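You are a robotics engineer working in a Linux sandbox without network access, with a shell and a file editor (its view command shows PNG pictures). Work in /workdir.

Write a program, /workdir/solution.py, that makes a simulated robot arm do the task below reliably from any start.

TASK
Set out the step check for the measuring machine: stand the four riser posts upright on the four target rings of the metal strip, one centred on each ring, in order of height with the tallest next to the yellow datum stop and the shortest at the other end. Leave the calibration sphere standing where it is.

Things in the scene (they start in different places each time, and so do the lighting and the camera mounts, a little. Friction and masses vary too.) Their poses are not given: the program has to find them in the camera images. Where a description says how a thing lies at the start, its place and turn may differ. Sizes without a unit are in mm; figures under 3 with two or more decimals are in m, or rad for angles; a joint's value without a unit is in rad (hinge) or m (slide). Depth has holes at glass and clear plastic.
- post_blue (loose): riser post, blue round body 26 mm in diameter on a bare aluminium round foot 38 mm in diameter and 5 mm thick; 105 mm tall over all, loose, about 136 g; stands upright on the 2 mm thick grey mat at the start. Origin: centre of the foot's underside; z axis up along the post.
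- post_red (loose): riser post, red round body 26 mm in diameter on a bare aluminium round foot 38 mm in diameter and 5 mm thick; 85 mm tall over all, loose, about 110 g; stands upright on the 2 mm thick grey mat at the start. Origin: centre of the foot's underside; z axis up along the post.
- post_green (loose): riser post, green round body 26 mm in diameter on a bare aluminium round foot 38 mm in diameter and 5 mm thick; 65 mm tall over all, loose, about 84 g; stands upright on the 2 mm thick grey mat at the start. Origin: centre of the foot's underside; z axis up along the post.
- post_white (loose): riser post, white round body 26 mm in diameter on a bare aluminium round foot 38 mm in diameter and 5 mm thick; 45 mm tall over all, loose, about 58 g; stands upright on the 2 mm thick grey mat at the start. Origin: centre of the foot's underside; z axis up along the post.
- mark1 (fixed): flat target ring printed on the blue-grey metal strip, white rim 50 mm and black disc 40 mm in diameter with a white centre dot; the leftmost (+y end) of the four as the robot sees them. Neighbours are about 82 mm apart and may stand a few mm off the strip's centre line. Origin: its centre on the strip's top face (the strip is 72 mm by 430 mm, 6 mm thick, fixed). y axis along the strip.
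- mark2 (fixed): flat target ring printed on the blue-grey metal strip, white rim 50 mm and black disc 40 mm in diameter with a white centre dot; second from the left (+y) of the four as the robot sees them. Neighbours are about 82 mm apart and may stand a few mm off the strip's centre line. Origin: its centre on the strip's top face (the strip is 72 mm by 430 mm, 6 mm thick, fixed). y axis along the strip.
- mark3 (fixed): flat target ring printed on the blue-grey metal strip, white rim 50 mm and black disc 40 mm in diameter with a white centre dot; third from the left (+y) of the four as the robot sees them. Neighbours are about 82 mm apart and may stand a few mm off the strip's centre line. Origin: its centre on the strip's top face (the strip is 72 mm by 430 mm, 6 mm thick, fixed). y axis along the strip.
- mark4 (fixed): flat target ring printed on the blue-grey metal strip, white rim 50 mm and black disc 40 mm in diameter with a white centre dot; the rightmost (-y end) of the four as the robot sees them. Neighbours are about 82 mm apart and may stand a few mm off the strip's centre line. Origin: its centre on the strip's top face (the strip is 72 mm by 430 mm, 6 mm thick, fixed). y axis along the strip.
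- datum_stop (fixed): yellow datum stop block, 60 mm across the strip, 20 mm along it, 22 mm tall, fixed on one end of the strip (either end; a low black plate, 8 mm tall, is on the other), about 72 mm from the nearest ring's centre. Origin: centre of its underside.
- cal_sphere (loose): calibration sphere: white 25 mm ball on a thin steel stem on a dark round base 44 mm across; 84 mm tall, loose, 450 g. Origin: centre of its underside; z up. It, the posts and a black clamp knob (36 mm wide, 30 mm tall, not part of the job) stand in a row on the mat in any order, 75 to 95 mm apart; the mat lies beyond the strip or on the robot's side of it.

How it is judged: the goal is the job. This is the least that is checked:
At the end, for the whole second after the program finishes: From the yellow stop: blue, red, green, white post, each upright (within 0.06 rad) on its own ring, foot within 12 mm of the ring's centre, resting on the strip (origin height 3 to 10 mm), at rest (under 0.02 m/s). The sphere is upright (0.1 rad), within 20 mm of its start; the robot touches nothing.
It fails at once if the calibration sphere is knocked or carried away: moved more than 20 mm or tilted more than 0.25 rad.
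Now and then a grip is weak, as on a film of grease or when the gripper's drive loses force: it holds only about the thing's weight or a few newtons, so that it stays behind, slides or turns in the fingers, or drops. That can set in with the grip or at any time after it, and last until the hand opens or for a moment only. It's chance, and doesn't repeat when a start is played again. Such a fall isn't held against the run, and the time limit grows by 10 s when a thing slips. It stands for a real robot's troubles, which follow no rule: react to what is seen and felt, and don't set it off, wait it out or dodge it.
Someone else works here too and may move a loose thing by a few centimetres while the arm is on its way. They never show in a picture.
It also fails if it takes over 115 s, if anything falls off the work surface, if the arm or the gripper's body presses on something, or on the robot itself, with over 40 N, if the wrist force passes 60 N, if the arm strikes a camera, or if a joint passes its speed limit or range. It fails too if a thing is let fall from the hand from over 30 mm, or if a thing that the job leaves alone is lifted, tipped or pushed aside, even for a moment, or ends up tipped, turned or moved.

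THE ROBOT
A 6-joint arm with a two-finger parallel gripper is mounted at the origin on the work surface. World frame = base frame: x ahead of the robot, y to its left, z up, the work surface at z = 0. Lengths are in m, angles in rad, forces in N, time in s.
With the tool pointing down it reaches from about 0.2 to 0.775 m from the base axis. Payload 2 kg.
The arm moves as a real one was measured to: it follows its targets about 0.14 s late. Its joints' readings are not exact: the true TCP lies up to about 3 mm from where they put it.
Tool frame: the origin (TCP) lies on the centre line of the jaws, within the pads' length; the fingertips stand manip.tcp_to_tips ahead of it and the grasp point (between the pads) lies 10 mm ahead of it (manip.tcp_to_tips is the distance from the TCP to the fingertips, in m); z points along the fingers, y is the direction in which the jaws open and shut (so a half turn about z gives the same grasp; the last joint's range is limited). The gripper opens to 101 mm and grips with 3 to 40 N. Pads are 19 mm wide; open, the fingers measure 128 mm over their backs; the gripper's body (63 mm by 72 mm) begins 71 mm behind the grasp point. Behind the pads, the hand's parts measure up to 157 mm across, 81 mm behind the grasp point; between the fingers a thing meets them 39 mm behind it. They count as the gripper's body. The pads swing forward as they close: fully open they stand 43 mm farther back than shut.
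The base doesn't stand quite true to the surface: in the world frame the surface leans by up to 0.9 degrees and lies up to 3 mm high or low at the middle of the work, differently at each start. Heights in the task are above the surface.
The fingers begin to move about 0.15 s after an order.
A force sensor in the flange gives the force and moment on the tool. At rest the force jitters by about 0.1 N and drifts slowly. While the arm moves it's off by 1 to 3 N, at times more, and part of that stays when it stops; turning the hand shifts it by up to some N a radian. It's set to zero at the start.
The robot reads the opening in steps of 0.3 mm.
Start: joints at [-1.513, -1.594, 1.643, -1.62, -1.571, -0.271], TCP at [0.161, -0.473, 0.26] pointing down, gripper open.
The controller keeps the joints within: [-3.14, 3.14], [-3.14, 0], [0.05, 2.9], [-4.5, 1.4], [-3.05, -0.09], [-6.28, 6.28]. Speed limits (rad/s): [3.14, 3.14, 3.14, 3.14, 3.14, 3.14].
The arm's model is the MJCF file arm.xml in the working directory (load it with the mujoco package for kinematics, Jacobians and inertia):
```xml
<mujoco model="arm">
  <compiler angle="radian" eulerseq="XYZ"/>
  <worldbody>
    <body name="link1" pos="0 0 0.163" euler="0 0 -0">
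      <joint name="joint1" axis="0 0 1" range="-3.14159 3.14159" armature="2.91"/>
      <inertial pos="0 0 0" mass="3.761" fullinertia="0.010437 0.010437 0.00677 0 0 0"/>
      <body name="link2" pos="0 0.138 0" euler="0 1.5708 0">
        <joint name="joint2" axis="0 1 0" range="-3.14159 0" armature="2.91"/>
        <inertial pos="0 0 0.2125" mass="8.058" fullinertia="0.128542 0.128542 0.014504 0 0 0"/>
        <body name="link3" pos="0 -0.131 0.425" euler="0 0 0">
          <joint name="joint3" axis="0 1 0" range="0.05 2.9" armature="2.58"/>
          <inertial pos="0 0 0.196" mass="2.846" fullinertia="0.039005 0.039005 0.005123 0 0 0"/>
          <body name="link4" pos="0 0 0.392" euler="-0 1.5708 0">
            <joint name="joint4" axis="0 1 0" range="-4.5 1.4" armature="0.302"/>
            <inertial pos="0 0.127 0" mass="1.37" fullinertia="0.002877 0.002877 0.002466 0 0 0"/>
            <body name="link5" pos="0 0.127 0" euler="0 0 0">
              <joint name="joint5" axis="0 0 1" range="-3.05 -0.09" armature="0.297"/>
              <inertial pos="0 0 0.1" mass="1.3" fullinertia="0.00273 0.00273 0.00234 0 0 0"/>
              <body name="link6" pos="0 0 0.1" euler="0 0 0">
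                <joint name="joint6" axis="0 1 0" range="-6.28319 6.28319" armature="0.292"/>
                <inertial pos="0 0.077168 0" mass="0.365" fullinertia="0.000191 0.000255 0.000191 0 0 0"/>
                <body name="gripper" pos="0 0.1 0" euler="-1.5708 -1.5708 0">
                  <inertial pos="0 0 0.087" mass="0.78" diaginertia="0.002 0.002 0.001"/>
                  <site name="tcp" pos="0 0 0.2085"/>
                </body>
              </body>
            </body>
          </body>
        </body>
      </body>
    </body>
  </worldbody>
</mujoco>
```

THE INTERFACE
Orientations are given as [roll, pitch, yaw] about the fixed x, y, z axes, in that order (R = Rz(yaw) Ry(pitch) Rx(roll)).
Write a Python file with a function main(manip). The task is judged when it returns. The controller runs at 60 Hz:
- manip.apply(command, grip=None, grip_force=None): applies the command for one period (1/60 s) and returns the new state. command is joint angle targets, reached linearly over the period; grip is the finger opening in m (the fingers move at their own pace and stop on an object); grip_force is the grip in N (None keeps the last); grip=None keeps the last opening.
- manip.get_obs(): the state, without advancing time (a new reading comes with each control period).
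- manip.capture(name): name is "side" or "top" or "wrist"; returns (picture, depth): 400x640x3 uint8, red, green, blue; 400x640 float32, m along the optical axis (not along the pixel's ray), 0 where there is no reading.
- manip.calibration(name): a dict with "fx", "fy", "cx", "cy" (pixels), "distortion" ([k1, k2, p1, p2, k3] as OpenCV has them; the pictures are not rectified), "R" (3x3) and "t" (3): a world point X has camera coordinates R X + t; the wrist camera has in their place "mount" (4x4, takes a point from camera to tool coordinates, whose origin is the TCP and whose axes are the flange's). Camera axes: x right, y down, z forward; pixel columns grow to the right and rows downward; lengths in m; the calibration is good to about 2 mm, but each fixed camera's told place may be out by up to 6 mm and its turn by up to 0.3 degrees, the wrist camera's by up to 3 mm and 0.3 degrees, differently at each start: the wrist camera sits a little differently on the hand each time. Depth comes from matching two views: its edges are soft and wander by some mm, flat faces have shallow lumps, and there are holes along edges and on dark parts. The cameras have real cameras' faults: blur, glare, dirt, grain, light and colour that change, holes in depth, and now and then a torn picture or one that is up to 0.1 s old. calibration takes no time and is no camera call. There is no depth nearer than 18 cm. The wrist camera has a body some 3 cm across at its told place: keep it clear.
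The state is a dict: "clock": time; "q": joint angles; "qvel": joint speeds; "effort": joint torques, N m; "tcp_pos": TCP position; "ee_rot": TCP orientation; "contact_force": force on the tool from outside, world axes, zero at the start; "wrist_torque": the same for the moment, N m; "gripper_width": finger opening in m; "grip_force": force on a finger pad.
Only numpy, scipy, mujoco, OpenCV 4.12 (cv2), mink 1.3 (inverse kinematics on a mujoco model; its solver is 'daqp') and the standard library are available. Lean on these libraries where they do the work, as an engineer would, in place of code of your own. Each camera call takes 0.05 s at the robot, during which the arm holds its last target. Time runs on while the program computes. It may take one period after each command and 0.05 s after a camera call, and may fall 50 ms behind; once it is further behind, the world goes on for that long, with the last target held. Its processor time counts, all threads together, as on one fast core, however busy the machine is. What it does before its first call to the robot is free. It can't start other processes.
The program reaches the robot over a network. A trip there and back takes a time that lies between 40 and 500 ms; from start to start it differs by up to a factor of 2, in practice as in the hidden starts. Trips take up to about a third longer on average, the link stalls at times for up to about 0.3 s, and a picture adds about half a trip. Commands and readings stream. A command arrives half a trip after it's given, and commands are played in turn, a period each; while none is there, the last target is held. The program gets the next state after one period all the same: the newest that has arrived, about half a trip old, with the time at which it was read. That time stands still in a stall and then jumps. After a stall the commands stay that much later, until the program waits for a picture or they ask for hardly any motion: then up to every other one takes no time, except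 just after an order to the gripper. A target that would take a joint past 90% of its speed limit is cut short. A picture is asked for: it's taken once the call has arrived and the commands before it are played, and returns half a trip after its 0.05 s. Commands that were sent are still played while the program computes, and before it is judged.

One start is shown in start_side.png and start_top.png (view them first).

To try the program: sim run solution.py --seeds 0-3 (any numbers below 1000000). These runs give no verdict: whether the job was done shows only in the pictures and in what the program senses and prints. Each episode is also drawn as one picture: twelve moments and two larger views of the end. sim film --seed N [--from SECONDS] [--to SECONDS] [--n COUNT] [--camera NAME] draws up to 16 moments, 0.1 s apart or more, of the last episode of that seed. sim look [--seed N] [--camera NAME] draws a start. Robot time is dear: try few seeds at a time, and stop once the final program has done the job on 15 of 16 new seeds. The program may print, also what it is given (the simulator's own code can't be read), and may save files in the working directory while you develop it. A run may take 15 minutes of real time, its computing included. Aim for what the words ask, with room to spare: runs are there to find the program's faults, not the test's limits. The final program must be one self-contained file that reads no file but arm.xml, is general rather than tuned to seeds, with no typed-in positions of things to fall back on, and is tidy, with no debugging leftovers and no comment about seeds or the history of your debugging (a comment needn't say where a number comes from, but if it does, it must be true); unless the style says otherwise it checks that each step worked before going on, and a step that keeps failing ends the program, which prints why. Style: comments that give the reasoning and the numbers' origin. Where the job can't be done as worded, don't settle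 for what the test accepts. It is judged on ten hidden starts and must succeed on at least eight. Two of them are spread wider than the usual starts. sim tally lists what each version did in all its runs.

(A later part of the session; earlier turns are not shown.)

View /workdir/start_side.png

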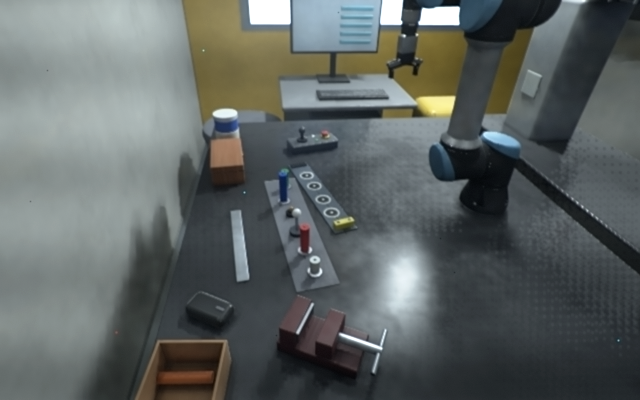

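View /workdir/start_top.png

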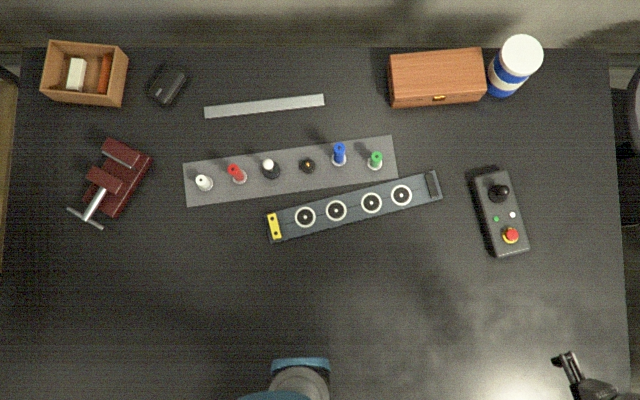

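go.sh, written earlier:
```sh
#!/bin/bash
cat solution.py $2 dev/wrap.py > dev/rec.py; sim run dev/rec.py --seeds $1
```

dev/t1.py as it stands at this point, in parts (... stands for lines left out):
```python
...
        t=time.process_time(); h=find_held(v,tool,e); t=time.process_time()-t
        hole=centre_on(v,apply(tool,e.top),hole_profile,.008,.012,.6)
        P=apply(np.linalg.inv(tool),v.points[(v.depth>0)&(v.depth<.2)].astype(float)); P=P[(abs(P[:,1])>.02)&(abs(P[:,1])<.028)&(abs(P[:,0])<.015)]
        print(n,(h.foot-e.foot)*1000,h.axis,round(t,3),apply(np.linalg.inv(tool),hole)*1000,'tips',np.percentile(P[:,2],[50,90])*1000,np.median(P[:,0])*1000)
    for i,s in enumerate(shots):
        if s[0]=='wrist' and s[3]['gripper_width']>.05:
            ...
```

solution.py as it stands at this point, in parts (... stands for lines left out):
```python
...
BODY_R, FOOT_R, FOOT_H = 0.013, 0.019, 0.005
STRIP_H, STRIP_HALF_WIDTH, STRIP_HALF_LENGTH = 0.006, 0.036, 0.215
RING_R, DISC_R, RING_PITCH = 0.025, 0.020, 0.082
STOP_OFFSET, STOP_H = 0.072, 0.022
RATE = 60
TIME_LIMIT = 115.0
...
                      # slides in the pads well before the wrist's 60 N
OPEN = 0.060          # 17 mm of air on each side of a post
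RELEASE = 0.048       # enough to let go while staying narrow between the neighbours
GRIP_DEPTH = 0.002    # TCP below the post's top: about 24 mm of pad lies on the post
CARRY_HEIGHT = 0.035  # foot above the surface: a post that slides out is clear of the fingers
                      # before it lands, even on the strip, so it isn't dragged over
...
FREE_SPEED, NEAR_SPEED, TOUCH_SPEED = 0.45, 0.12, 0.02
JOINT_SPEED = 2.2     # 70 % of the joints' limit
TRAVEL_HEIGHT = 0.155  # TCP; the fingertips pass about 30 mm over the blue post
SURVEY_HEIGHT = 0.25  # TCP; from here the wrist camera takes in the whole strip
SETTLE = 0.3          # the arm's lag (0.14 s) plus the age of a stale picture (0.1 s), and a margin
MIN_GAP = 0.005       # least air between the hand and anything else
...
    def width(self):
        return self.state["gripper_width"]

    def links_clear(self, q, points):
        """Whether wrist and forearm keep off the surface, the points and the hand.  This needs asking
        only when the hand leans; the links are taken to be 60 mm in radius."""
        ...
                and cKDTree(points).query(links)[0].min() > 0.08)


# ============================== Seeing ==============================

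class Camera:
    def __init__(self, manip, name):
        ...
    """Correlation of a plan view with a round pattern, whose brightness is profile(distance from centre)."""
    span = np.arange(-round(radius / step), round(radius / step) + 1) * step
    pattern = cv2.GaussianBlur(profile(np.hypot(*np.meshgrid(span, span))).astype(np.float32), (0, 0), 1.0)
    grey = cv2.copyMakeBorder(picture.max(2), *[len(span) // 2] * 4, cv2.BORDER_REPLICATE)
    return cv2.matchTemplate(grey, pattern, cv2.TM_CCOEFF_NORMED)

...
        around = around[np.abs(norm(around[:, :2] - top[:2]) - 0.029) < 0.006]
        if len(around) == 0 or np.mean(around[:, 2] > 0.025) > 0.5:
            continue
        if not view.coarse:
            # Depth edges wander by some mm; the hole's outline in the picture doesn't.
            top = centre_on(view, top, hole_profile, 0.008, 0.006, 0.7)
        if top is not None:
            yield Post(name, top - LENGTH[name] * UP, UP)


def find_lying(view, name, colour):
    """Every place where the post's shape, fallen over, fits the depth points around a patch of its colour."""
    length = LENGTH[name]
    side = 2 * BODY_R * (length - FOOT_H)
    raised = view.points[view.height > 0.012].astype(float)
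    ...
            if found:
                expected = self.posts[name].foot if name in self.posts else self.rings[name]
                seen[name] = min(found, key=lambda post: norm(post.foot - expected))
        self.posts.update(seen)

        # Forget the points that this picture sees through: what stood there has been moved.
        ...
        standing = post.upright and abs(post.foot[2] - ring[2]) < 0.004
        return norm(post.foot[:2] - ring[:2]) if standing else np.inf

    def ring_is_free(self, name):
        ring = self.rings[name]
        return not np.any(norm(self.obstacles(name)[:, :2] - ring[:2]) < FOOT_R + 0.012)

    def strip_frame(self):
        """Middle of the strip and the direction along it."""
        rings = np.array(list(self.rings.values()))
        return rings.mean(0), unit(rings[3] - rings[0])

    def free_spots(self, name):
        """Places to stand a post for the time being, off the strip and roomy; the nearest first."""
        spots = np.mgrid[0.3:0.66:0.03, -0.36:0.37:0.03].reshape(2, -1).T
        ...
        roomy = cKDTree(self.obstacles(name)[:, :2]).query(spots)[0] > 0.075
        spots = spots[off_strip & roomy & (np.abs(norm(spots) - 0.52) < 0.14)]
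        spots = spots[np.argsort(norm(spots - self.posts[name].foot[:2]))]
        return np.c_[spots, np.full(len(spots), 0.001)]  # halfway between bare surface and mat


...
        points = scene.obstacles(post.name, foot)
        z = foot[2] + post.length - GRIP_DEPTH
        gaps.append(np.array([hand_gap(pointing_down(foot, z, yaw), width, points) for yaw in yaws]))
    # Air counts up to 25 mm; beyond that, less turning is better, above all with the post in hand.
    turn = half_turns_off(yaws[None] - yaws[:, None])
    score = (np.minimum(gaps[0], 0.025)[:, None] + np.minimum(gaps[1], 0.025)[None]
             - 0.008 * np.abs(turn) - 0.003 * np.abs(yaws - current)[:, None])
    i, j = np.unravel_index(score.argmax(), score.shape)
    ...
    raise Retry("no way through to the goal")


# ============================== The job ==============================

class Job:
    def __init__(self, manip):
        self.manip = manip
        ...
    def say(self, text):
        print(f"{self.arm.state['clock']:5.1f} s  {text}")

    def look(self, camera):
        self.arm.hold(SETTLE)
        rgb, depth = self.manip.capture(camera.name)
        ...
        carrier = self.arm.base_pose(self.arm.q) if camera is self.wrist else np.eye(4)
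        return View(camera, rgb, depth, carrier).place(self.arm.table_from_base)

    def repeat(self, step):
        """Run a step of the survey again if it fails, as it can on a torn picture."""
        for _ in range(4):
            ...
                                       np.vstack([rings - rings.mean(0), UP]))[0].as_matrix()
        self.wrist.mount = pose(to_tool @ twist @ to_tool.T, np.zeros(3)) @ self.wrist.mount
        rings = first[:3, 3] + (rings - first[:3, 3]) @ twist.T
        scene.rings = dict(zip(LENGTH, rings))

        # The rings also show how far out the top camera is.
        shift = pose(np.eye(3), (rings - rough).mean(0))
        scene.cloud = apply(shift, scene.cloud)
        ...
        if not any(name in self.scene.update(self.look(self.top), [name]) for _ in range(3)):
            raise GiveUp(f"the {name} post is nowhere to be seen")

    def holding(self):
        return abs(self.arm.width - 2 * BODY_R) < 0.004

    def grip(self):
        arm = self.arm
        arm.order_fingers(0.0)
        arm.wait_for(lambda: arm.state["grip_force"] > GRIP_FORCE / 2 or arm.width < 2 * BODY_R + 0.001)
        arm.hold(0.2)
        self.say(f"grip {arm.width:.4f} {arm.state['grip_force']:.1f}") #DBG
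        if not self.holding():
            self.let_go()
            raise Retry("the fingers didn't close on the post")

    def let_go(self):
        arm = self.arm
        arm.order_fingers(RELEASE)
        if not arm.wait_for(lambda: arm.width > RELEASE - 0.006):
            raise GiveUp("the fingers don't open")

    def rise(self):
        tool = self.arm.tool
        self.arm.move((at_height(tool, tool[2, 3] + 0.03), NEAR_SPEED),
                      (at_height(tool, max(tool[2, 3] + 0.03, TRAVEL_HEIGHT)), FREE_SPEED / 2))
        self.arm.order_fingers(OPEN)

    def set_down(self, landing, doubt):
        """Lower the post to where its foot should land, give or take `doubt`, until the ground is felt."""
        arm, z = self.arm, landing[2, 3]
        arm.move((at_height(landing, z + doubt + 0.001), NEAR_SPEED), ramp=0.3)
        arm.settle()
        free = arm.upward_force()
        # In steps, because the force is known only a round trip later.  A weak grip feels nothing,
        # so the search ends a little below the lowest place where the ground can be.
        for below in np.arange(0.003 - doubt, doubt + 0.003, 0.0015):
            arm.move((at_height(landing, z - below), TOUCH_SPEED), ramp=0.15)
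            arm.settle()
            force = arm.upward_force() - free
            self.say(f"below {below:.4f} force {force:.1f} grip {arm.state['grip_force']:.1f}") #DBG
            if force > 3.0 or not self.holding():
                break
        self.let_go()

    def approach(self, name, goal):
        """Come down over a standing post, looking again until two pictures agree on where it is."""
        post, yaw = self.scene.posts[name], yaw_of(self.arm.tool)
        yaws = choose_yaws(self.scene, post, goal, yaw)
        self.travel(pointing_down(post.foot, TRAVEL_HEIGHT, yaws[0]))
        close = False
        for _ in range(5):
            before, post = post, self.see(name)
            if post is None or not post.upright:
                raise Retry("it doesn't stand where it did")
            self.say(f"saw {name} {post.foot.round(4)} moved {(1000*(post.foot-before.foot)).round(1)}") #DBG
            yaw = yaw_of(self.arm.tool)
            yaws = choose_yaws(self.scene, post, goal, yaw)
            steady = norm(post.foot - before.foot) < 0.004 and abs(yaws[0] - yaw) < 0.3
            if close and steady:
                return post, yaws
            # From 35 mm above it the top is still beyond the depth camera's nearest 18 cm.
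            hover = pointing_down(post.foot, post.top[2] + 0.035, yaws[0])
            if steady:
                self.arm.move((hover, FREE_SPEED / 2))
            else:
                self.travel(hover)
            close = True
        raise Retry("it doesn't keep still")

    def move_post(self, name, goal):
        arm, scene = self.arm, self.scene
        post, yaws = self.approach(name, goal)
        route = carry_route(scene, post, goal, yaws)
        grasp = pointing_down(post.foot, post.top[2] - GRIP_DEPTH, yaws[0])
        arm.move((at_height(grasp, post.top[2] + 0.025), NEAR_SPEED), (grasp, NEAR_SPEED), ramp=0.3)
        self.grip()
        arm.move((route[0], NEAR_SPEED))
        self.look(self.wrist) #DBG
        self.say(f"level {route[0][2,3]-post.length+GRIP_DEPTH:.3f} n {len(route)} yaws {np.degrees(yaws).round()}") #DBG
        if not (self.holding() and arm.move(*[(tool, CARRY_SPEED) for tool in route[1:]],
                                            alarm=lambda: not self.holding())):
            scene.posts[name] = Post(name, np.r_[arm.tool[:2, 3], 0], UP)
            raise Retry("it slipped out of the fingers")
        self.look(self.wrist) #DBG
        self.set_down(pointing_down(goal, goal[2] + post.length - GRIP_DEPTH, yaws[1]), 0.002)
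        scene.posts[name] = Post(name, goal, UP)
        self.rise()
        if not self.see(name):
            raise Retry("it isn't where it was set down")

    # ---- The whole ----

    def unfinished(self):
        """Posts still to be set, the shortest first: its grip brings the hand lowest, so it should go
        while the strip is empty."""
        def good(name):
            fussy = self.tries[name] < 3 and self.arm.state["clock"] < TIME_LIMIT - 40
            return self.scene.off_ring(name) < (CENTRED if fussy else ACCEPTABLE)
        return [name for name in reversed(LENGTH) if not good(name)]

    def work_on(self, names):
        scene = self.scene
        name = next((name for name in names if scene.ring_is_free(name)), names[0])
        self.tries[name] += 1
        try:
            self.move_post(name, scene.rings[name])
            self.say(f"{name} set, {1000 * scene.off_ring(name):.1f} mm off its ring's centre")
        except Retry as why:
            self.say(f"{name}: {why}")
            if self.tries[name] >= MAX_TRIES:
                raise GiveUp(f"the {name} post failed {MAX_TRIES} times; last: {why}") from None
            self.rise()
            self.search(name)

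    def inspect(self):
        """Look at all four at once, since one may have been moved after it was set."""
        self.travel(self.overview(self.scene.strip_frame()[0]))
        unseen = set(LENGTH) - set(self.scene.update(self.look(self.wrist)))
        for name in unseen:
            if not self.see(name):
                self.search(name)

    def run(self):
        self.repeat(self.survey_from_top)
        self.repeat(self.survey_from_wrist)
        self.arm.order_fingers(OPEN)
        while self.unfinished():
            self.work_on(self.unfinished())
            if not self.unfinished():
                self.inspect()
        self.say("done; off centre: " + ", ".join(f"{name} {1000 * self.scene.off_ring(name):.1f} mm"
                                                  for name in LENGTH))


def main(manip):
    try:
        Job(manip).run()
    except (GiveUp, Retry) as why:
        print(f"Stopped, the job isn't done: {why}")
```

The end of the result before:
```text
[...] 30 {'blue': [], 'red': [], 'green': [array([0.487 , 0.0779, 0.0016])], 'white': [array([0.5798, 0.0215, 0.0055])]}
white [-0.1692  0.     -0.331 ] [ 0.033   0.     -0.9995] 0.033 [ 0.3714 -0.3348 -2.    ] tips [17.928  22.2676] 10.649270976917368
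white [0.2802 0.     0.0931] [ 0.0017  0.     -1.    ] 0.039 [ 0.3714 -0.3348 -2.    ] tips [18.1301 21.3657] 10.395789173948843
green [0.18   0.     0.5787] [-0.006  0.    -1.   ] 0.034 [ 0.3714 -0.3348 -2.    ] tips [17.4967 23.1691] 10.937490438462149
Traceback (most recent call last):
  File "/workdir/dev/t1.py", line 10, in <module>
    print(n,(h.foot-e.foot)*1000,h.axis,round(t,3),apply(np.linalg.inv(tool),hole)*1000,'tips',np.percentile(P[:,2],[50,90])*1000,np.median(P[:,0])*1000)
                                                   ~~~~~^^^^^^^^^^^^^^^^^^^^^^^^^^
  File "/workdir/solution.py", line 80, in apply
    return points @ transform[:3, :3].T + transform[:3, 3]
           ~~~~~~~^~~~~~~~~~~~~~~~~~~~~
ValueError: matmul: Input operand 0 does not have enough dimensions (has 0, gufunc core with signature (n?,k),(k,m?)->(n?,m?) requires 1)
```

```bash
cd /workdir; cat > dev/ed.py <<'EOF'
s=open('/workdir/solution.py').read()
def rep(a,b):
    global s
    assert s.count(a)==1,(s.count(a),a)
    s=s.replace(a,b)
def between(a,b,new):
    global s
    i=s.index(a); j=s.index(b,i); s=s[:i]+new+s[j:]
def save(): open('/workdir/solution.py','w').write(s)
EOF
python3 - <<'EOF'
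import sys; sys.path.insert(0,'dev')
from ed import *
rep('''    grey = cv2.copyMakeBorder(picture.max(2), *[''','''    # Colour counts as brightness, so that a grey hole stands out on a shaded, coloured top as well.
    brightness = 1.5 * picture.max(2) - 0.5 * picture.min(2)
    grey = cv2.copyMakeBorder(brightness, *[''')
between("        if not view.coarse:\n            # Depth edges","\n\ndef find_lying",'''        # Depth edges wander by some mm; the hole's outline in the picture doesn't.  Where glare
        # hides the hole, the disc's middle will do if the whole disc is in sight.
        hole = None if view.coarse else centre_on(view, top, hole_profile, 0.008, 0.006, 0.7)
        if hole is not None or view.coarse or areas[lid].sum() > 0.8 * disc:
            yield Post(name, (top if hole is None else hole) - LENGTH[name] * UP, UP)
''')
between("            if found:\n","        self.posts.update(seen)",'''            if name in self.posts and name not in wanted:  # far off, it's more likely a look-alike
                found = [post for post in found if norm(post.foot - self.posts[name].foot) < 0.08]
            if found:
                expected = self.posts[name].foot if name in self.posts else self.rings[name]
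                seen[name] = min(found, key=lambda post: norm(post.foot - expected))
''')
rep('''    def ring_is_free(self, name):
        ring = self.rings[name]
        return not np.any(norm(self.obstacles(name)[:, :2] - ring[:2]) < FOOT_R + 0.012)
''','''    def in_the_way(self, name):
        """The other posts that stand or lie on this one's ring."""
        return [post.name for post in self.posts.values() if post.name != name
                and norm(post.outline()[:, :2] - self.rings[name][:2]).min() < FOOT_R + 0.01]
''')
rep('''    def free_spots(self, name):''','''    def ground(self, points):
        """Height of what lies under each point, erring high: the strip, or else the mat."""
        middle, along = self.strip_frame()
        local = np.abs((points - middle) @ np.c_[along, np.cross(UP, along)])
        return np.where(np.all(local < [STRIP_HALF_LENGTH + 0.01, STRIP_HALF_WIDTH + 0.01], -1), STRIP_H, MAT_H)

    def free_spots(self, name):''')
rep("np.full(len(spots), 0.001)]","np.full(len(spots), MAT_H / 2)]")
rep("STOP_OFFSET, STOP_H = 0.072, 0.022","STOP_OFFSET, STOP_H, MAT_H = 0.072, 0.022, 0.002")
rep("np.minimum(gaps[0], 0.025)[:, None] + np.minimum(gaps[1], 0.025)[None]","np.minimum(gaps[0], 0.03)[:, None] + np.minimum(gaps[1], 0.03)[None]")
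rep("Air counts up to 25 mm","Air counts up to 30 mm")
rep('''

# ============================== The job''','''

def landing_pose(tool, held, goal, turn=0.0):
    """The tool pose that stands the held post upright at the goal: the nearest, or that turned about the vertical."""
    rotation = Rotation.from_rotvec(turn * UP).as_matrix() @ turn_onto(tool[:3, :3] @ held.axis, UP) @ tool[:3, :3]
    return pose(rotation, goal - rotation @ held.foot)


def leaning_grasps(scene, post):
    """Grasps of a lying post with room for the hand, the roomiest first.  The hand leans over the post's
    top end, so that after the quarter turn that stands the post up it leans about as far the other way."""
    heading = unit(post.axis * [1, 1, 0])
    # Towards the centre of mass, but no further than leaves the top end short of the hand's palm.
    hold = post.top - min(0.35 * post.length, 0.03) * post.axis
    points = scene.obstacles(post.name, hold, 0.3)
    grasps = []
    for dip in np.radians([45, 55, 65]):
        for side in (1, -1):
            z, y = -np.cos(dip) * heading - np.sin(dip) * UP, side * np.cross(UP, heading)
            grasp = pose(np.c_[np.cross(y, z), y, z], hold - 0.01 * z)
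            # The pads' lowest corners go as far below the post's axis as the ground allows.
            corners = apply(grasp, np.array([[x, y, tips_ahead(2 * BODY_R)] for x in (-0.0095, 0.0095)
                                             for y in (-0.03, 0, 0.03)]))
            grasp[2, 3] += max(0, (scene.ground(corners) + 0.003 - corners[:, 2]).max())
            gap = hand_gap(grasp, OPEN, points)
            if gap > MIN_GAP:
                grasps.append((min(gap, 0.02) - 0.001 * dip, grasp))
    return [grasp for _, grasp in sorted(grasps, key=lambda entry: -entry[0])]


def plan_standing_up(scene, arm, post):
    """A grasp, a free spot and the landing pose there, all within the arm's reach and clear of things."""
    everything = scene.obstacles(post.name)
    spots = scene.free_spots(post.name)[:12:3]
    for grasp in leaning_grasps(scene, post):
        held = post.moved(np.linalg.inv(grasp))
        fetch = [(at_height(grasp, TURN_HEIGHT), FREE_SPEED), (grasp, FREE_SPEED)]
        if not arm.can_lean(fetch, everything):
            continue
        for spot in spots:
            points = scene.obstacles(post.name, spot, 0.3)
            for turn in np.radians([0, 45, -45, 90, -90, 135, -135]):
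                landing = landing_pose(grasp, held, spot, turn)
                if hand_gap(landing, RELEASE, points) > 0.015 and arm.can_lean(
                        [fetch[0], (at_height(landing, TURN_HEIGHT), FREE_SPEED), (landing, FREE_SPEED)], everything):
                    return grasp, spot, landing
    raise Retry("no room to stand it up")


# ============================== The job''')
between("    def links_clear","\n# ============================== Seeing",'''    def can_lean(self, legs, points):
        """Whether the legs are within reach with wrist and forearm clear of the surface, the points and the
        hand.  This needs asking only when the hand leans; the links are taken to be 60 mm in radius."""
        try:
            qs, _ = self.knots(legs)
        except Retry:
            return False
        tree = cKDTree(points)
        for q in qs[::-3]:
            tool = self.table_from_base @ self.base_pose(q)
            elbow, *wrist = apply(self.table_from_base, np.array(
                [self.config.data.body(f"link{i}").xpos for i in (3, 4, 5, 6)]))
            forearm = np.linspace(elbow, wrist[0], 12)
            links = np.vstack([forearm, wrist])
            if links[:, 2].min() < 0.09 or hand_gap(tool, OPEN, forearm) < 0.075 or tree.query(links)[0].min() < 0.08:
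                return False
        return True

''')
rep("SURVEY_HEIGHT = 0.25 ","TURN_HEIGHT = 0.21    # TCP; a post being stood up swings over the others\nSURVEY_HEIGHT = 0.25 ")
between("    def look(self, camera):","    def repeat",'''    def capture(self, camera):
        """A picture of the arm at rest.  It is taken only once all commands sent are played, so the
        readings after it are up to date too, however slow the link is."""
        self.arm.hold(SETTLE)
        picture = self.manip.capture(camera.name)
        self.arm.state = self.manip.get_obs()
        return picture

    def look(self, camera):
        rgb, depth = self.capture(camera)
        carrier = self.arm.base_pose(self.arm.q) if camera is self.wrist else np.eye(4)
        return View(camera, rgb, depth, carrier).place(self.arm.table_from_base)

    def upward_force(self):
        """The force at rest; only differences count, as the sensor's zero wanders."""
        self.capture(self.wrist)
        return self.arm.state["contact_force"][2]

''')
between("    def holding(self):","    # ---- The whole",'''    def holding(self):
        return abs(self.arm.width - 2 * BODY_R) < 0.004

    def grip(self):
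        arm = self.arm
        arm.order_fingers(0.0)
        arm.wait_for(lambda: arm.state["grip_force"] > GRIP_FORCE / 2 or arm.width < 2 * BODY_R + 0.001)
        arm.hold(0.1)
        if not self.holding():
            self.let_go()
            raise Retry("the fingers didn't close on the post")

    def let_go(self):
        arm = self.arm
        arm.order_fingers(RELEASE)
        if not arm.wait_for(lambda: arm.width > RELEASE - 0.006):
            raise GiveUp("the fingers don't open")

    def rise(self):
        """Take the empty hand straight up, slowly while the fingers are beside the post."""
        if self.holding():
            raise GiveUp("a post is stuck in the hand")
        tool = self.arm.tool
        self.arm.move((at_height(tool, tool[2, 3] + 0.03), NEAR_SPEED),
                      (at_height(tool, max(tool[2, 3] + 0.03, TRAVEL_HEIGHT)), FREE_SPEED / 2))
        self.arm.order_fingers(OPEN)

    def lost(self, name):
        """Note that the post is somewhere under the hand, and break the step off."""
        self.scene.posts[name] = Post(name, self.arm.tool[:3, 3] * [1, 1, 0], UP)
        raise Retry("it slipped out of the fingers")

    def carry(self, name, poses, speed=CARRY_SPEED):
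        if not self.arm.move(*[(tool, speed) for tool in poses], alarm=lambda: not self.holding()):
            self.lost(name)

    def check_hold(self, held):
        """The post's pose in the tool frame: `held` itself unless the picture shows that it has shifted."""
        for _ in range(2):
            view, tool = self.look(self.wrist), self.arm.tool
            if not self.holding():
                self.lost(held.name)
            seen = find_held(view, tool, held)
            if seen:
                self.say(f"held {((seen.foot-held.foot)*1000).round(1)} {(seen.axis-held.axis).round(3)} F {self.arm.state['grip_force']:.1f}") #DBG
                # The fit scatters by about 0.5 mm and 0.03 rad.
                return seen if norm(seen.foot - held.foot) > 0.002 or norm(seen.axis - held.axis) > 0.08 else held
        return held

    def set_down(self, held, goal):
        """Stand the held post on the goal, feel that it has landed, let go and draw back."""
        arm = self.arm
        landing = landing_pose(arm.tool, held, goal)
        z = landing[2, 3]
        if norm(landing[:2, 3] - arm.tool[:2, 3]) > 0.002:
            arm.move((at_height(landing, max(arm.tool[2, 3], z + 0.01)), NEAR_SPEED), ramp=0.3)
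        free = arm.state["contact_force"][2]
        arm.move((at_height(landing, z + 0.004), NEAR_SPEED), (landing, TOUCH_SPEED), ramp=0.25)
        # On in steps, because the force is known only a round trip later; the arm gives about 1 mm
        # under 18 N.  A weak grip feels nothing, so the search ends where the ground must be.
        for below in (0.001, 0.002, 0.0035, None):
            force = self.upward_force() - free
            self.say(f"next {below} force {force:.1f} grip {arm.state['grip_force']:.1f}") #DBG
            if force > 3.0 or below is None or not self.holding():
                break
            arm.move((at_height(landing, z - below), TOUCH_SPEED), ramp=0.1)
        self.let_go()
        self.scene.posts[held.name] = Post(held.name, goal, UP)
        self.rise()

    def approach(self, name, goal):
        """Come down over a standing post, looking again until two pictures agree on where it is."""
        post, yaw = self.scene.posts[name], yaw_of(self.arm.tool)
        yaws = choose_yaws(self.scene, post, goal, yaw)
        self.travel(pointing_down(post.foot, TRAVEL_HEIGHT, self.nearest_yaw(yaws[0])))
        close = False
        for _ in range(5):
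            before, post = post, self.see(name)
            if post is None or not post.upright:
                raise Retry("it doesn't stand where it did")
            self.say(f"saw {name} {post.foot.round(4)} moved {(1000*(post.foot-before.foot)).round(1)}") #DBG
            yaw = yaw_of(self.arm.tool)
            yaws = choose_yaws(self.scene, post, goal, yaw)
            steady = norm(post.foot - before.foot) < 0.005 and abs(yaws[0] - yaw) < 0.3
            if close and steady:
                return post, yaws
            # From 35 mm above it the top is still beyond the depth camera's nearest 18 cm.
            hover = pointing_down(post.foot, post.top[2] + 0.035, yaws[0])
            if steady:
                self.arm.move((hover, FREE_SPEED / 2))
            else:
                self.travel(hover)
            close = True
        raise Retry("it doesn't keep still")

    def move_post(self, name, goal):
        """Take a standing post to the goal."""
        arm = self.arm
        post, yaws = self.approach(name, goal)
        route = carry_route(self.scene, post, goal, yaws)
        arm.knots([(tool, CARRY_SPEED) for tool in route])  # any lack of reach shows before the post is lifted
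        grasp = pointing_down(post.foot, post.top[2] - GRIP_DEPTH, yaws[0])
        arm.move((at_height(grasp, post.top[2] + 0.025), NEAR_SPEED), (grasp, NEAR_SPEED), ramp=0.3)
        self.grip()
        gripped = post.moved(np.linalg.inv(grasp))
        self.carry(name, [at_height(grasp, CARRY_HEIGHT + post.length - GRIP_DEPTH)], NEAR_SPEED)
        held = self.check_hold(gripped)
        if norm(held.foot - gripped.foot) > 0.005:  # hanging lower or askew, it could catch on the way
            self.set_down(held, post.foot)
            raise Retry("it slid in the fingers and was put back")
        self.say(f"level {route[0][2,3]-post.length+GRIP_DEPTH:.3f} n {len(route)} yaws {np.degrees(yaws).round()}") #DBG
        self.carry(name, route + [at_height(route[-1], CARRY_HEIGHT + post.length - GRIP_DEPTH)])
        self.set_down(self.check_hold(held), goal)
        if not self.see(name):
            raise Retry("it isn't where it was set down")

    def stand_up(self, name):
        """Stand a fallen post on a free spot nearby."""
        arm, scene = self.arm, self.scene
        post = scene.posts[name]
        # The hand stays 50 mm short of the post, which brings the camera over it.
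        yaw = self.nearest_yaw(np.arctan2(post.axis[1], post.axis[0]) + np.pi / 2)
        middle = (post.foot + post.top) / 2
        self.travel(pointing_down(middle[:2] - 0.05 * np.array([np.cos(yaw), np.sin(yaw)]), TRAVEL_HEIGHT, yaw))
        post = self.see(name)
        for _ in range(8):
            before, post = post, self.see(name)
            if not (before and post) or post.upright:
                raise Retry("it doesn't lie where it did")
            self.say(f"lying {post.foot.round(4)} {post.axis.round(3)}") #DBG
            if max(norm(post.foot - before.foot), norm(post.top - before.top)) < 0.003:
                break
        else:
            raise Retry("it keeps rolling")
        grasp, spot, landing = plan_standing_up(scene, arm, post)
        arm.move((at_height(arm.tool, TURN_HEIGHT), FREE_SPEED), (at_height(grasp, TURN_HEIGHT), FREE_SPEED),
                 (at_height(grasp, grasp[2, 3] + 0.04), FREE_SPEED / 2), (grasp, NEAR_SPEED / 2))
        self.grip()
        self.carry(name, [at_height(grasp, TURN_HEIGHT), at_height(landing, TURN_HEIGHT),
                          at_height(landing, landing[2, 3] + CARRY_HEIGHT)])
        self.set_down(self.check_hold(post.moved(np.linalg.inv(grasp))), spot)

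''')
between("    def work_on","    def inspect",'''    def work_on(self, names):
        """One step: a post goes to its ring, is stood up, or is taken off another's ring."""
        scene = self.scene
        ready = [name for name in names if not (scene.posts[name].upright and scene.in_the_way(name))]
        name = ready[0] if ready else scene.in_the_way(names[0])[0]
        self.tries[name] += 1
        if self.tries[name] > MAX_TRIES:
            raise GiveUp(f"the {name} post still isn't on its ring after {MAX_TRIES} tries")
        try:
            if not scene.posts[name].upright:
                self.stand_up(name)
                self.say(f"{name} stood up again")
            elif ready:
                self.move_post(name, scene.rings[name])
                self.say(f"{name} set, {1000 * scene.off_ring(name):.1f} mm off its ring's centre")
            else:
                spots = scene.free_spots(name)
                if len(spots) == 0:
                    raise GiveUp(f"the {name} post is in the way and there is nowhere to put it")
                self.move_post(name, spots[0])
                self.say(f"{name} moved out of the way")
        except Retry as why:
            self.say(f"{name}: {why}")
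            self.rise()
            self.search(name)

''')
rep('''        scene.rings = dict(zip(LENGTH, rings))

        # The rings also''','''        scene.rings = dict(zip(LENGTH, rings + RING_LIFT * UP))

        # The rings also''')
rep("GRIP_DEPTH = 0.002 ","RING_LIFT = 0.001     # posts were felt to land about this much above the strip's nominal height\nGRIP_DEPTH = 0.002 ")
save()
EOF
sed -i 's/apply(np.linalg.inv(tool),hole)\*1000/hole is not None/' dev/t1.py; python3 dev/t1.py | grep tips; dev/go.sh 3-6
```

```text
white [-0.1621  0.     -0.1268] [ 0.0198  0.     -0.9998] 0.023 True tips [17.557  23.7627] 10.23581760736117
white [0.1433 0.     0.052 ] [ 0.0165  0.     -0.9999] 0.021 True tips [17.9921 24.9258] 10.131381822605867
white [-0.1692  0.     -0.331 ] [ 0.033   0.     -0.9995] 0.029 True tips [17.928  22.2676] 10.649270976917368
white [0.2802 0.     0.0931] [ 0.0017  0.     -1.    ] 0.039 True tips [18.1301 21.3657] 10.395789173948843
green [0.18   0.     0.5787] [-0.006  0.    -1.   ] 0.034 True tips [17.4967 23.1691] 10.937490438462149
green [-0.0553  0.      0.3701] [ 0.0073  0.     -1.    ] 0.053 True tips [17.8538 21.5826] 10.876948490869953
red [0.1187 0.     0.3009] [-0.0031  0.     -1.    ] 0.026 True tips [17.1688 21.1591] 10.91420321192671
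red [0.0775 0.     0.1518] [-0.0029  0.     -1.    ] 0.03 True tips [18.0114 24.9894] 10.760541659347284
blue [0.034  0.     0.4188] [ 0.0016  0.     -1.    ] 0.024 True tips [17.2834 18.4522] 11.09318691629499
blue [-0.0775  0.      0.273 ] [ 0.0027  0.     -1.    ] 0.024 True tips [17.6365 18.9483] 10.49975310115675
seed 3: ran (50.8 s, 0.27 s of it while the program computed)
  peaks (forces smoothed over 0.04 s; joint_speed as a share of its limit): {'wrist_N': 5.55, 'joint_speed': 0.69}
  printed:
      5.0 s  calibrated [0.6 0.8 0. ] [[0.1, 0.0, 0.0], [0.1, 0.0, 0.0], [-0.1, -0.0, 0.0], [-0.1, 0.0, 0.0]] [-3.13641523e-03 -1.03893659e-04 -6.42805478e-06] [1.16034063e-03 3.18314054e-03 5.20417043e-18] twist -0.0271 [[0.5764, 0.1608, 0.006], [0.6191, 0.0931, 0.006], [0.6578, 0.02, 0.006], [0.7014, -0.0537, 0.006]]
      6.5 s  saw white [0.4774 0.1354 0.0025] moved [ 0.2 -0.7  0.9]
      7.7 s  saw white [0.4771 0.1359 0.0025] moved [-0.3  0.6  0.1]
     10.0 s  held [0.1 0.  0.1] [0.006 0.    0.   ] F 13.4
     10.0 s  level 0.035 n 19 yaws [-30. -30.]
     12.6 s  held [0.3 0.  0.2] [0.008 0.    0.   ] F 13.4
     13.7 s  next 0.001 force 0.2 grip 13.4
     14.3 s  next 0.002 force 3.9 grip 13.7
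     16.1 s  white set, 1.0 mm off its ring's centre
     17.8 s  saw green [0.4374 0.2067 0.0025] moved [ 0.5 -0.5  0.6]
     18.8 s  saw green [0.4389 0.2059 0.0026] moved [ 1.5 -0.8  0.1]
     21.1 s  held [-1.8  0.   0.4] [0.006 0.    0.   ] F 13.5
     21.1 s  level 0.035 n 15 yaws [-30. -30.]
     23.6 s  held [-1.6  0.   0.7] [-0.004  0.     0.   ] F 13.5
     24.7 s  next 0.001 force 0.9 grip 13.5
     25.3 s  next 0.002 force 5.8 grip 13.9
     27.0 s  green set, 1.2 mm off its ring's centre
     28.6 s  saw red [0.4008 0.2859 0.0024] moved [-0.3  2.6  1.6]
     29.6 s  saw red [0.4008 0.2858 0.0025] moved [-0.  -0.1  0.1]
     32.0 s  held [-0.   0.   0.6] [0.002 0.    0.   ] F 13.5
     32.0 s  level 0.035 n 17 yaws [-30. -30.]
     34.5 s  held [0.  0.  0.6] [-0.004  0.     0.   ] F 13.5
     35.6 s  next 0.001 force 0.6 grip 13.5
     36.2 s  next 0.002 force 7.2 grip 14.1
     37.8 s  red set, 0.3 mm off its ring's centre
     39.1 s  saw blue [ 0.5822 -0.1     0.0025] moved [-0.1 -0.2  0.4]
     40.0 s  saw blue [ 0.5827 -0.0996  0.0025] moved [ 0.5  0.4 -0. ]
     42.4 s  held [0.3 0.  0.5] [-0.003  0.     0.   ] F 13.6
     42.4 s  level 0.035 n 18 yaws [-30. -30.]
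     44.8 s  held [0.1 0.  0.4] [0. 0. 0.] F 13.6
     45.9 s  next 0.001 force 0.5 grip 13.6
     46.5 s  next 0.002 force 5.4 grip 14.0
     48.0 s  blue set, 0.2 mm off its ring's centre
     49.4 s  done; off centre: blue 0.4 mm, red 0.6 mm, green 0.7 mm, white 1.4 mm
    saved f06e81d9
seed 4: ran (51.43 s, 0.28 s of it while the program computed)
  peaks (forces smoothed over 0.04 s; joint_speed as a share of its limit): {'wrist_N': 16.99, 'joint_speed': 0.69}
  printed:
      5.0 s  calibrated [-0.4 -0.3  0. ] [[0.4, 0.0, 0.0], [0.1, 0.0, 0.0], [-0.1, 0.0, 0.0], [-0.6, -0.3, 0.0]] [3.07704154e-03 1.76566371e-04 8.72567015e-07] [ 5.21630716e-03 -2.82763255e-04  3.29597460e-17] twist -0.0334 [[0.4626, -0.1174, 0.006], [0.4479, -0.0403, 0.006], [0.4291, 0.0463, 0.006], [0.4102, 0.1258, 0.006]]
      6.5 s  saw white [0.5247 0.0038 0.0016] moved [-0.   0.5 -0.1]
      7.6 s  saw white [0.5244 0.0033 0.0015] moved [-0.4 -0.5 -0.1]
     10.0 s  held [-0.  0. -0.] [ 0.005 -0.     0.   ] F 13.4
     10.0 s  level 0.035 n 12 yaws [132. 132.]
     11.9 s  held [0.  0.  0.1] [0.002 0.    0.   ] F 13.4
     13.0 s  next 0.001 force 1.0 grip 13.4
     13.7 s  next 0.002 force 1.1 grip 13.4
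     14.3 s  next 0.0035 force 16.4 grip 14.8
     16.1 s  white set, 0.7 mm off its ring's centre
     18.6 s  saw green [ 0.5835 -0.2422  0.0016] moved [ 1.9  0.3 -0.2]
     19.7 s  saw green [ 0.5835 -0.2419  0.0015] moved [-0.   0.3 -0.1]
     22.1 s  held [-0.   0.   0.6] [-0.011  0.     0.   ] F 13.4
     22.1 s  level 0.035 n 26 yaws [-63. -63.]
     25.5 s  held [-0.2  0.   0.4] [-0.008  0.     0.   ] F 13.4
     26.6 s  next 0.001 force -0.1 grip 13.4
     27.3 s  next 0.002 force 1.9 grip 13.5
     27.9 s  next 0.0035 force 17.5 grip 15.1
     29.6 s  green set, 0.8 mm off its ring's centre
     30.7 s  saw red [0.5125 0.0914 0.0016] moved [-0.2  0.8 -0.4]
     31.7 s  saw red [0.5122 0.0914 0.0016] moved [-0.3 -0.  -0.1]
     34.1 s  held [-0.3  0.   0.4] [0.005 0.    0.   ] F 13.5
     34.1 s  level 0.035 n 9 yaws [-63. -63.]
     35.8 s  held [-0.2  0.   0.3] [0.003 0.    0.   ] F 13.5
     36.9 s  next 0.001 force 0.7 grip 13.5
     37.7 s  next 0.002 force 4.7 grip 13.9
     39.3 s  red set, 0.3 mm off its ring's centre
     40.6 s  saw blue [ 0.5692 -0.1571  0.0015] moved [1.1 0.8 0.2]
     41.5 s  saw blue [ 0.5689 -0.1572  0.0015] moved [-0.3 -0.  -0.1]
     43.9 s  held [-0.4  0.   0.2] [ 0.001 -0.     0.   ] F 13.6
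     43.9 s  level 0.035 n 8 yaws [-63. -63.]
     45.4 s  held [-0.4  0.   0.2] [ 0.004 -0.     0.   ] F 13.6
     46.5 s  next 0.001 force -0.0 grip 13.6
     47.1 s  next 0.002 force 3.2 grip 13.8
     48.7 s  blue set, 0.2 mm off its ring's centre
     50.0 s  done; off centre: blue 0.4 mm, red 0.5 mm, green 1.1 mm, white 1.0 mm
    saved 17bf3903
seed 5: ran (50.44 s, 0.39 s of it while the program computed)
  peaks (forces smoothed over 0.04 s; joint_speed as a share of its limit): {'wrist_N': 6.97, 'joint_speed': 0.69}
  printed:
      5.0 s  calibrated [ 0.5 -0.5  0. ] [[0.0, 0.0, 0.0], [0.0, 0.0, 0.0], [0.0, 0.0, 0.0], [0.2, 0.0, 0.0]] [ 1.27094866e-03  1.55025800e-03 -3.48965866e-07] [ 3.47911787e-03 -7.50223327e-04  5.20417043e-18] twist -0.0257 [[0.7056, 0.0335, 0.006], [0.704, -0.047, 0.006], [0.6948, -0.1308, 0.006], [0.69, -0.2117, 0.006]]
      6.9 s  saw white [ 0.5226 -0.1351  0.0029] moved [ 0.7 -1.2  0.9]
      8.1 s  saw white [ 0.522  -0.1348  0.0032] moved [-0.6  0.3  0.3]
     10.5 s  held [-0.3 -0.   0.2] [ 0.004 -0.     0.   ] F 13.4
     10.5 s  level 0.035 n 12 yaws [-79. -79.]
     12.4 s  held [-0.4  0.   0.2] [0.015 0.    0.   ] F 13.4
     13.5 s  next 0.001 force 0.3 grip 13.4
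     14.2 s  next 0.002 force 7.7 grip 14.1
     16.1 s  white set, 0.7 mm off its ring's centre
     17.6 s  saw green [0.509  0.0363 0.0028] moved [-0.2 -0.2  0.4]
     18.7 s  saw green [0.5094 0.036  0.0031] moved [ 0.3 -0.4  0.2]
     21.1 s  held [-0.3  0.   0.5] [-0.003 -0.     0.   ] F 13.4
     21.1 s  level 0.035 n 16 yaws [-79. -79.]
     23.5 s  held [-0.5  0.   0.5] [ 0.004 -0.     0.   ] F 13.4
     24.6 s  next 0.001 force -0.0 grip 13.4
     25.2 s  next 0.002 force 6.2 grip 14.0
     27.0 s  green set, 0.3 mm off its ring's centre
     28.3 s  saw red [ 0.5335 -0.2181  0.0031] moved [-0.  -0.5  0.7]
     29.3 s  saw red [ 0.5339 -0.218   0.0032] moved [0.4 0.1 0.1]
     31.7 s  held [-0.2  0.   0.7] [-0.004  0.     0.   ] F 13.5
     31.7 s  level 0.035 n 13 yaws [-79. -79.]
     33.9 s  held [-0.5  0.   0.5] [0.003 0.    0.   ] F 13.5
     35.1 s  next 0.001 force 0.2 grip 13.5
     35.7 s  next 0.002 force 7.3 grip 14.1
     37.6 s  red set, 0.3 mm off its ring's centre
     38.9 s  saw blue [ 0.5253 -0.0494  0.003 ] moved [ 0.9 -0.8  0.6]
     39.8 s  saw blue [ 0.5255 -0.0491  0.0031] moved [0.2 0.2 0.1]
     42.1 s  held [-0.7 -0.   0.3] [ 0.004 -0.     0.   ] F 13.6
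     42.1 s  level 0.035 n 13 yaws [-79. -79.]
     44.1 s  held [-0.6 -0.   0.4] [ 0.004 -0.     0.   ] F 13.6
     45.3 s  next 0.001 force 0.0 grip 13.6
     45.9 s  next 0.002 force 5.9 grip 14.1
     47.5 s  blue set, 0.4 mm off its ring's centre
     49.0 s  done; off centre: blue 0.6 mm, red 0.8 mm, green 0.5 mm, white 1.1 mm
    saved af441d65
seed 6: ran (49.97 s, 0.25 s of it while the program computed)
  peaks (forces smoothed over 0.04 s; joint_speed as a share of its limit): {'wrist_N': 11.1, 'joint_speed': 0.69}
  printed:
      4.9 s  calibrated [-0.4 -0.5  0. ] [[0.4, 0.0, 0.0], [-0.1, 0.0, 0.0], [0.1, 0.0, 0.0], [-0.4, 0.0, 0.0]] [ 2.87634095e-03 -1.08382360e-03 -1.47047786e-05] [4.02256564e-03 1.93113853e-03 3.29597460e-17] twist -0.0258 [[0.4214, -0.174, 0.006], [0.4307, -0.0872, 0.006], [0.45, -0.0067, 0.006], [0.443, 0.07, 0.006]]
      6.2 s  saw white [ 0.5462 -0.05    0.0013] moved [-0.7  0.1 -0.5]
      7.4 s  saw white [ 0.5464 -0.0504  0.0011] moved [ 0.1 -0.4 -0.2]
      9.8 s  held [-0.1  0.   0.1] [0.002 0.    0.   ] F 13.4
      9.8 s  level 0.035 n 9 yaws [-125. -125.]
     11.6 s  held [0.1 0.  0.1] [0.006 0.    0.   ] F 13.4
     12.7 s  next 0.001 force 0.7 grip 13.4
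     13.3 s  next 0.002 force 0.4 grip 13.4
     13.9 s  next 0.0035 force 9.6 grip 14.2
     15.8 s  white set, 0.5 mm off its ring's centre
     16.9 s  saw green [0.557  0.0333 0.0013] moved [ 0.4 -0.5 -0.4]
     18.0 s  saw green [0.5567 0.0333 0.0008] moved [-0.3  0.1 -0.5]
     20.5 s  held [ 0.1  0.  -0.1] [ 0.003 -0.     0.   ] F 13.5
     20.5 s  level 0.035 n 8 yaws [-125. -125.]
     22.0 s  held [0.1 0.  0. ] [ 0.005 -0.     0.   ] F 13.5
     23.1 s  next 0.001 force 0.4 grip 13.5
     23.8 s  next 0.002 force 0.5 grip 13.5
     24.4 s  next 0.0035 force 8.4 grip 14.1
     26.1 s  green set, 0.4 mm off its ring's centre
     27.4 s  saw red [0.5552 0.118  0.001 ] moved [-0.8  0.4 -0.5]
     28.4 s  saw red [0.5549 0.1178 0.0008] moved [-0.3 -0.2 -0.2]
     30.8 s  held [-0.3  0.   0.1] [-0.002 -0.     0.   ] F 14.3
     30.8 s  level 0.035 n 17 yaws [-125. -125.]
     33.1 s  held [-0.   0.   0.2] [-0.006  0.     0.   ] F 14.3
     34.2 s  next 0.001 force 1.3 grip 14.3
     34.9 s  next 0.002 force 1.1 grip 14.3
     35.5 s  next 0.0035 force 13.0 grip 15.4
     37.1 s  red set, 0.4 mm off its ring's centre
     38.4 s  saw blue [ 0.5268 -0.2147  0.0013] moved [-0.4 -0.8 -0.4]
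     39.3 s  saw blue [ 0.5272 -0.2147  0.0012] moved [ 0.3  0.  -0.1]
     41.7 s  held [-0.3  0.   0.1] [ 0.001 -0.     0.   ] F 13.5
     41.7 s  level 0.035 n 8 yaws [-125. -125.]
     43.2 s  held [-0.3  0.   0.1] [0.002 0.    0.   ] F 13.5
     44.3 s  next 0.001 force -1.0 grip 13.6
     44.9 s  next 0.002 force -0.2 grip 13.6
     45.5 s  next 0.0035 force 12.0 grip 14.7
     47.1 s  blue set, 0.2 mm off its ring's centre
     48.6 s  done; off centre: blue 1.1 mm, red 1.0 mm, green 0.6 mm, white 0.8 mm
    saved bdf78b5b
seed 3 drawn, picture: /workdir/pics/film_7_3.png
seed 4 drawn, picture: /workdir/pics/film_7_4.png
seed 5 drawn, picture: /workdir/pics/film_7_5.png
seed 6 drawn, picture: /workdir/pics/film_7_6.png
4 run
```

View /workdir/pics/film_7_3.png

View /workdir/pics/film_7_6.png

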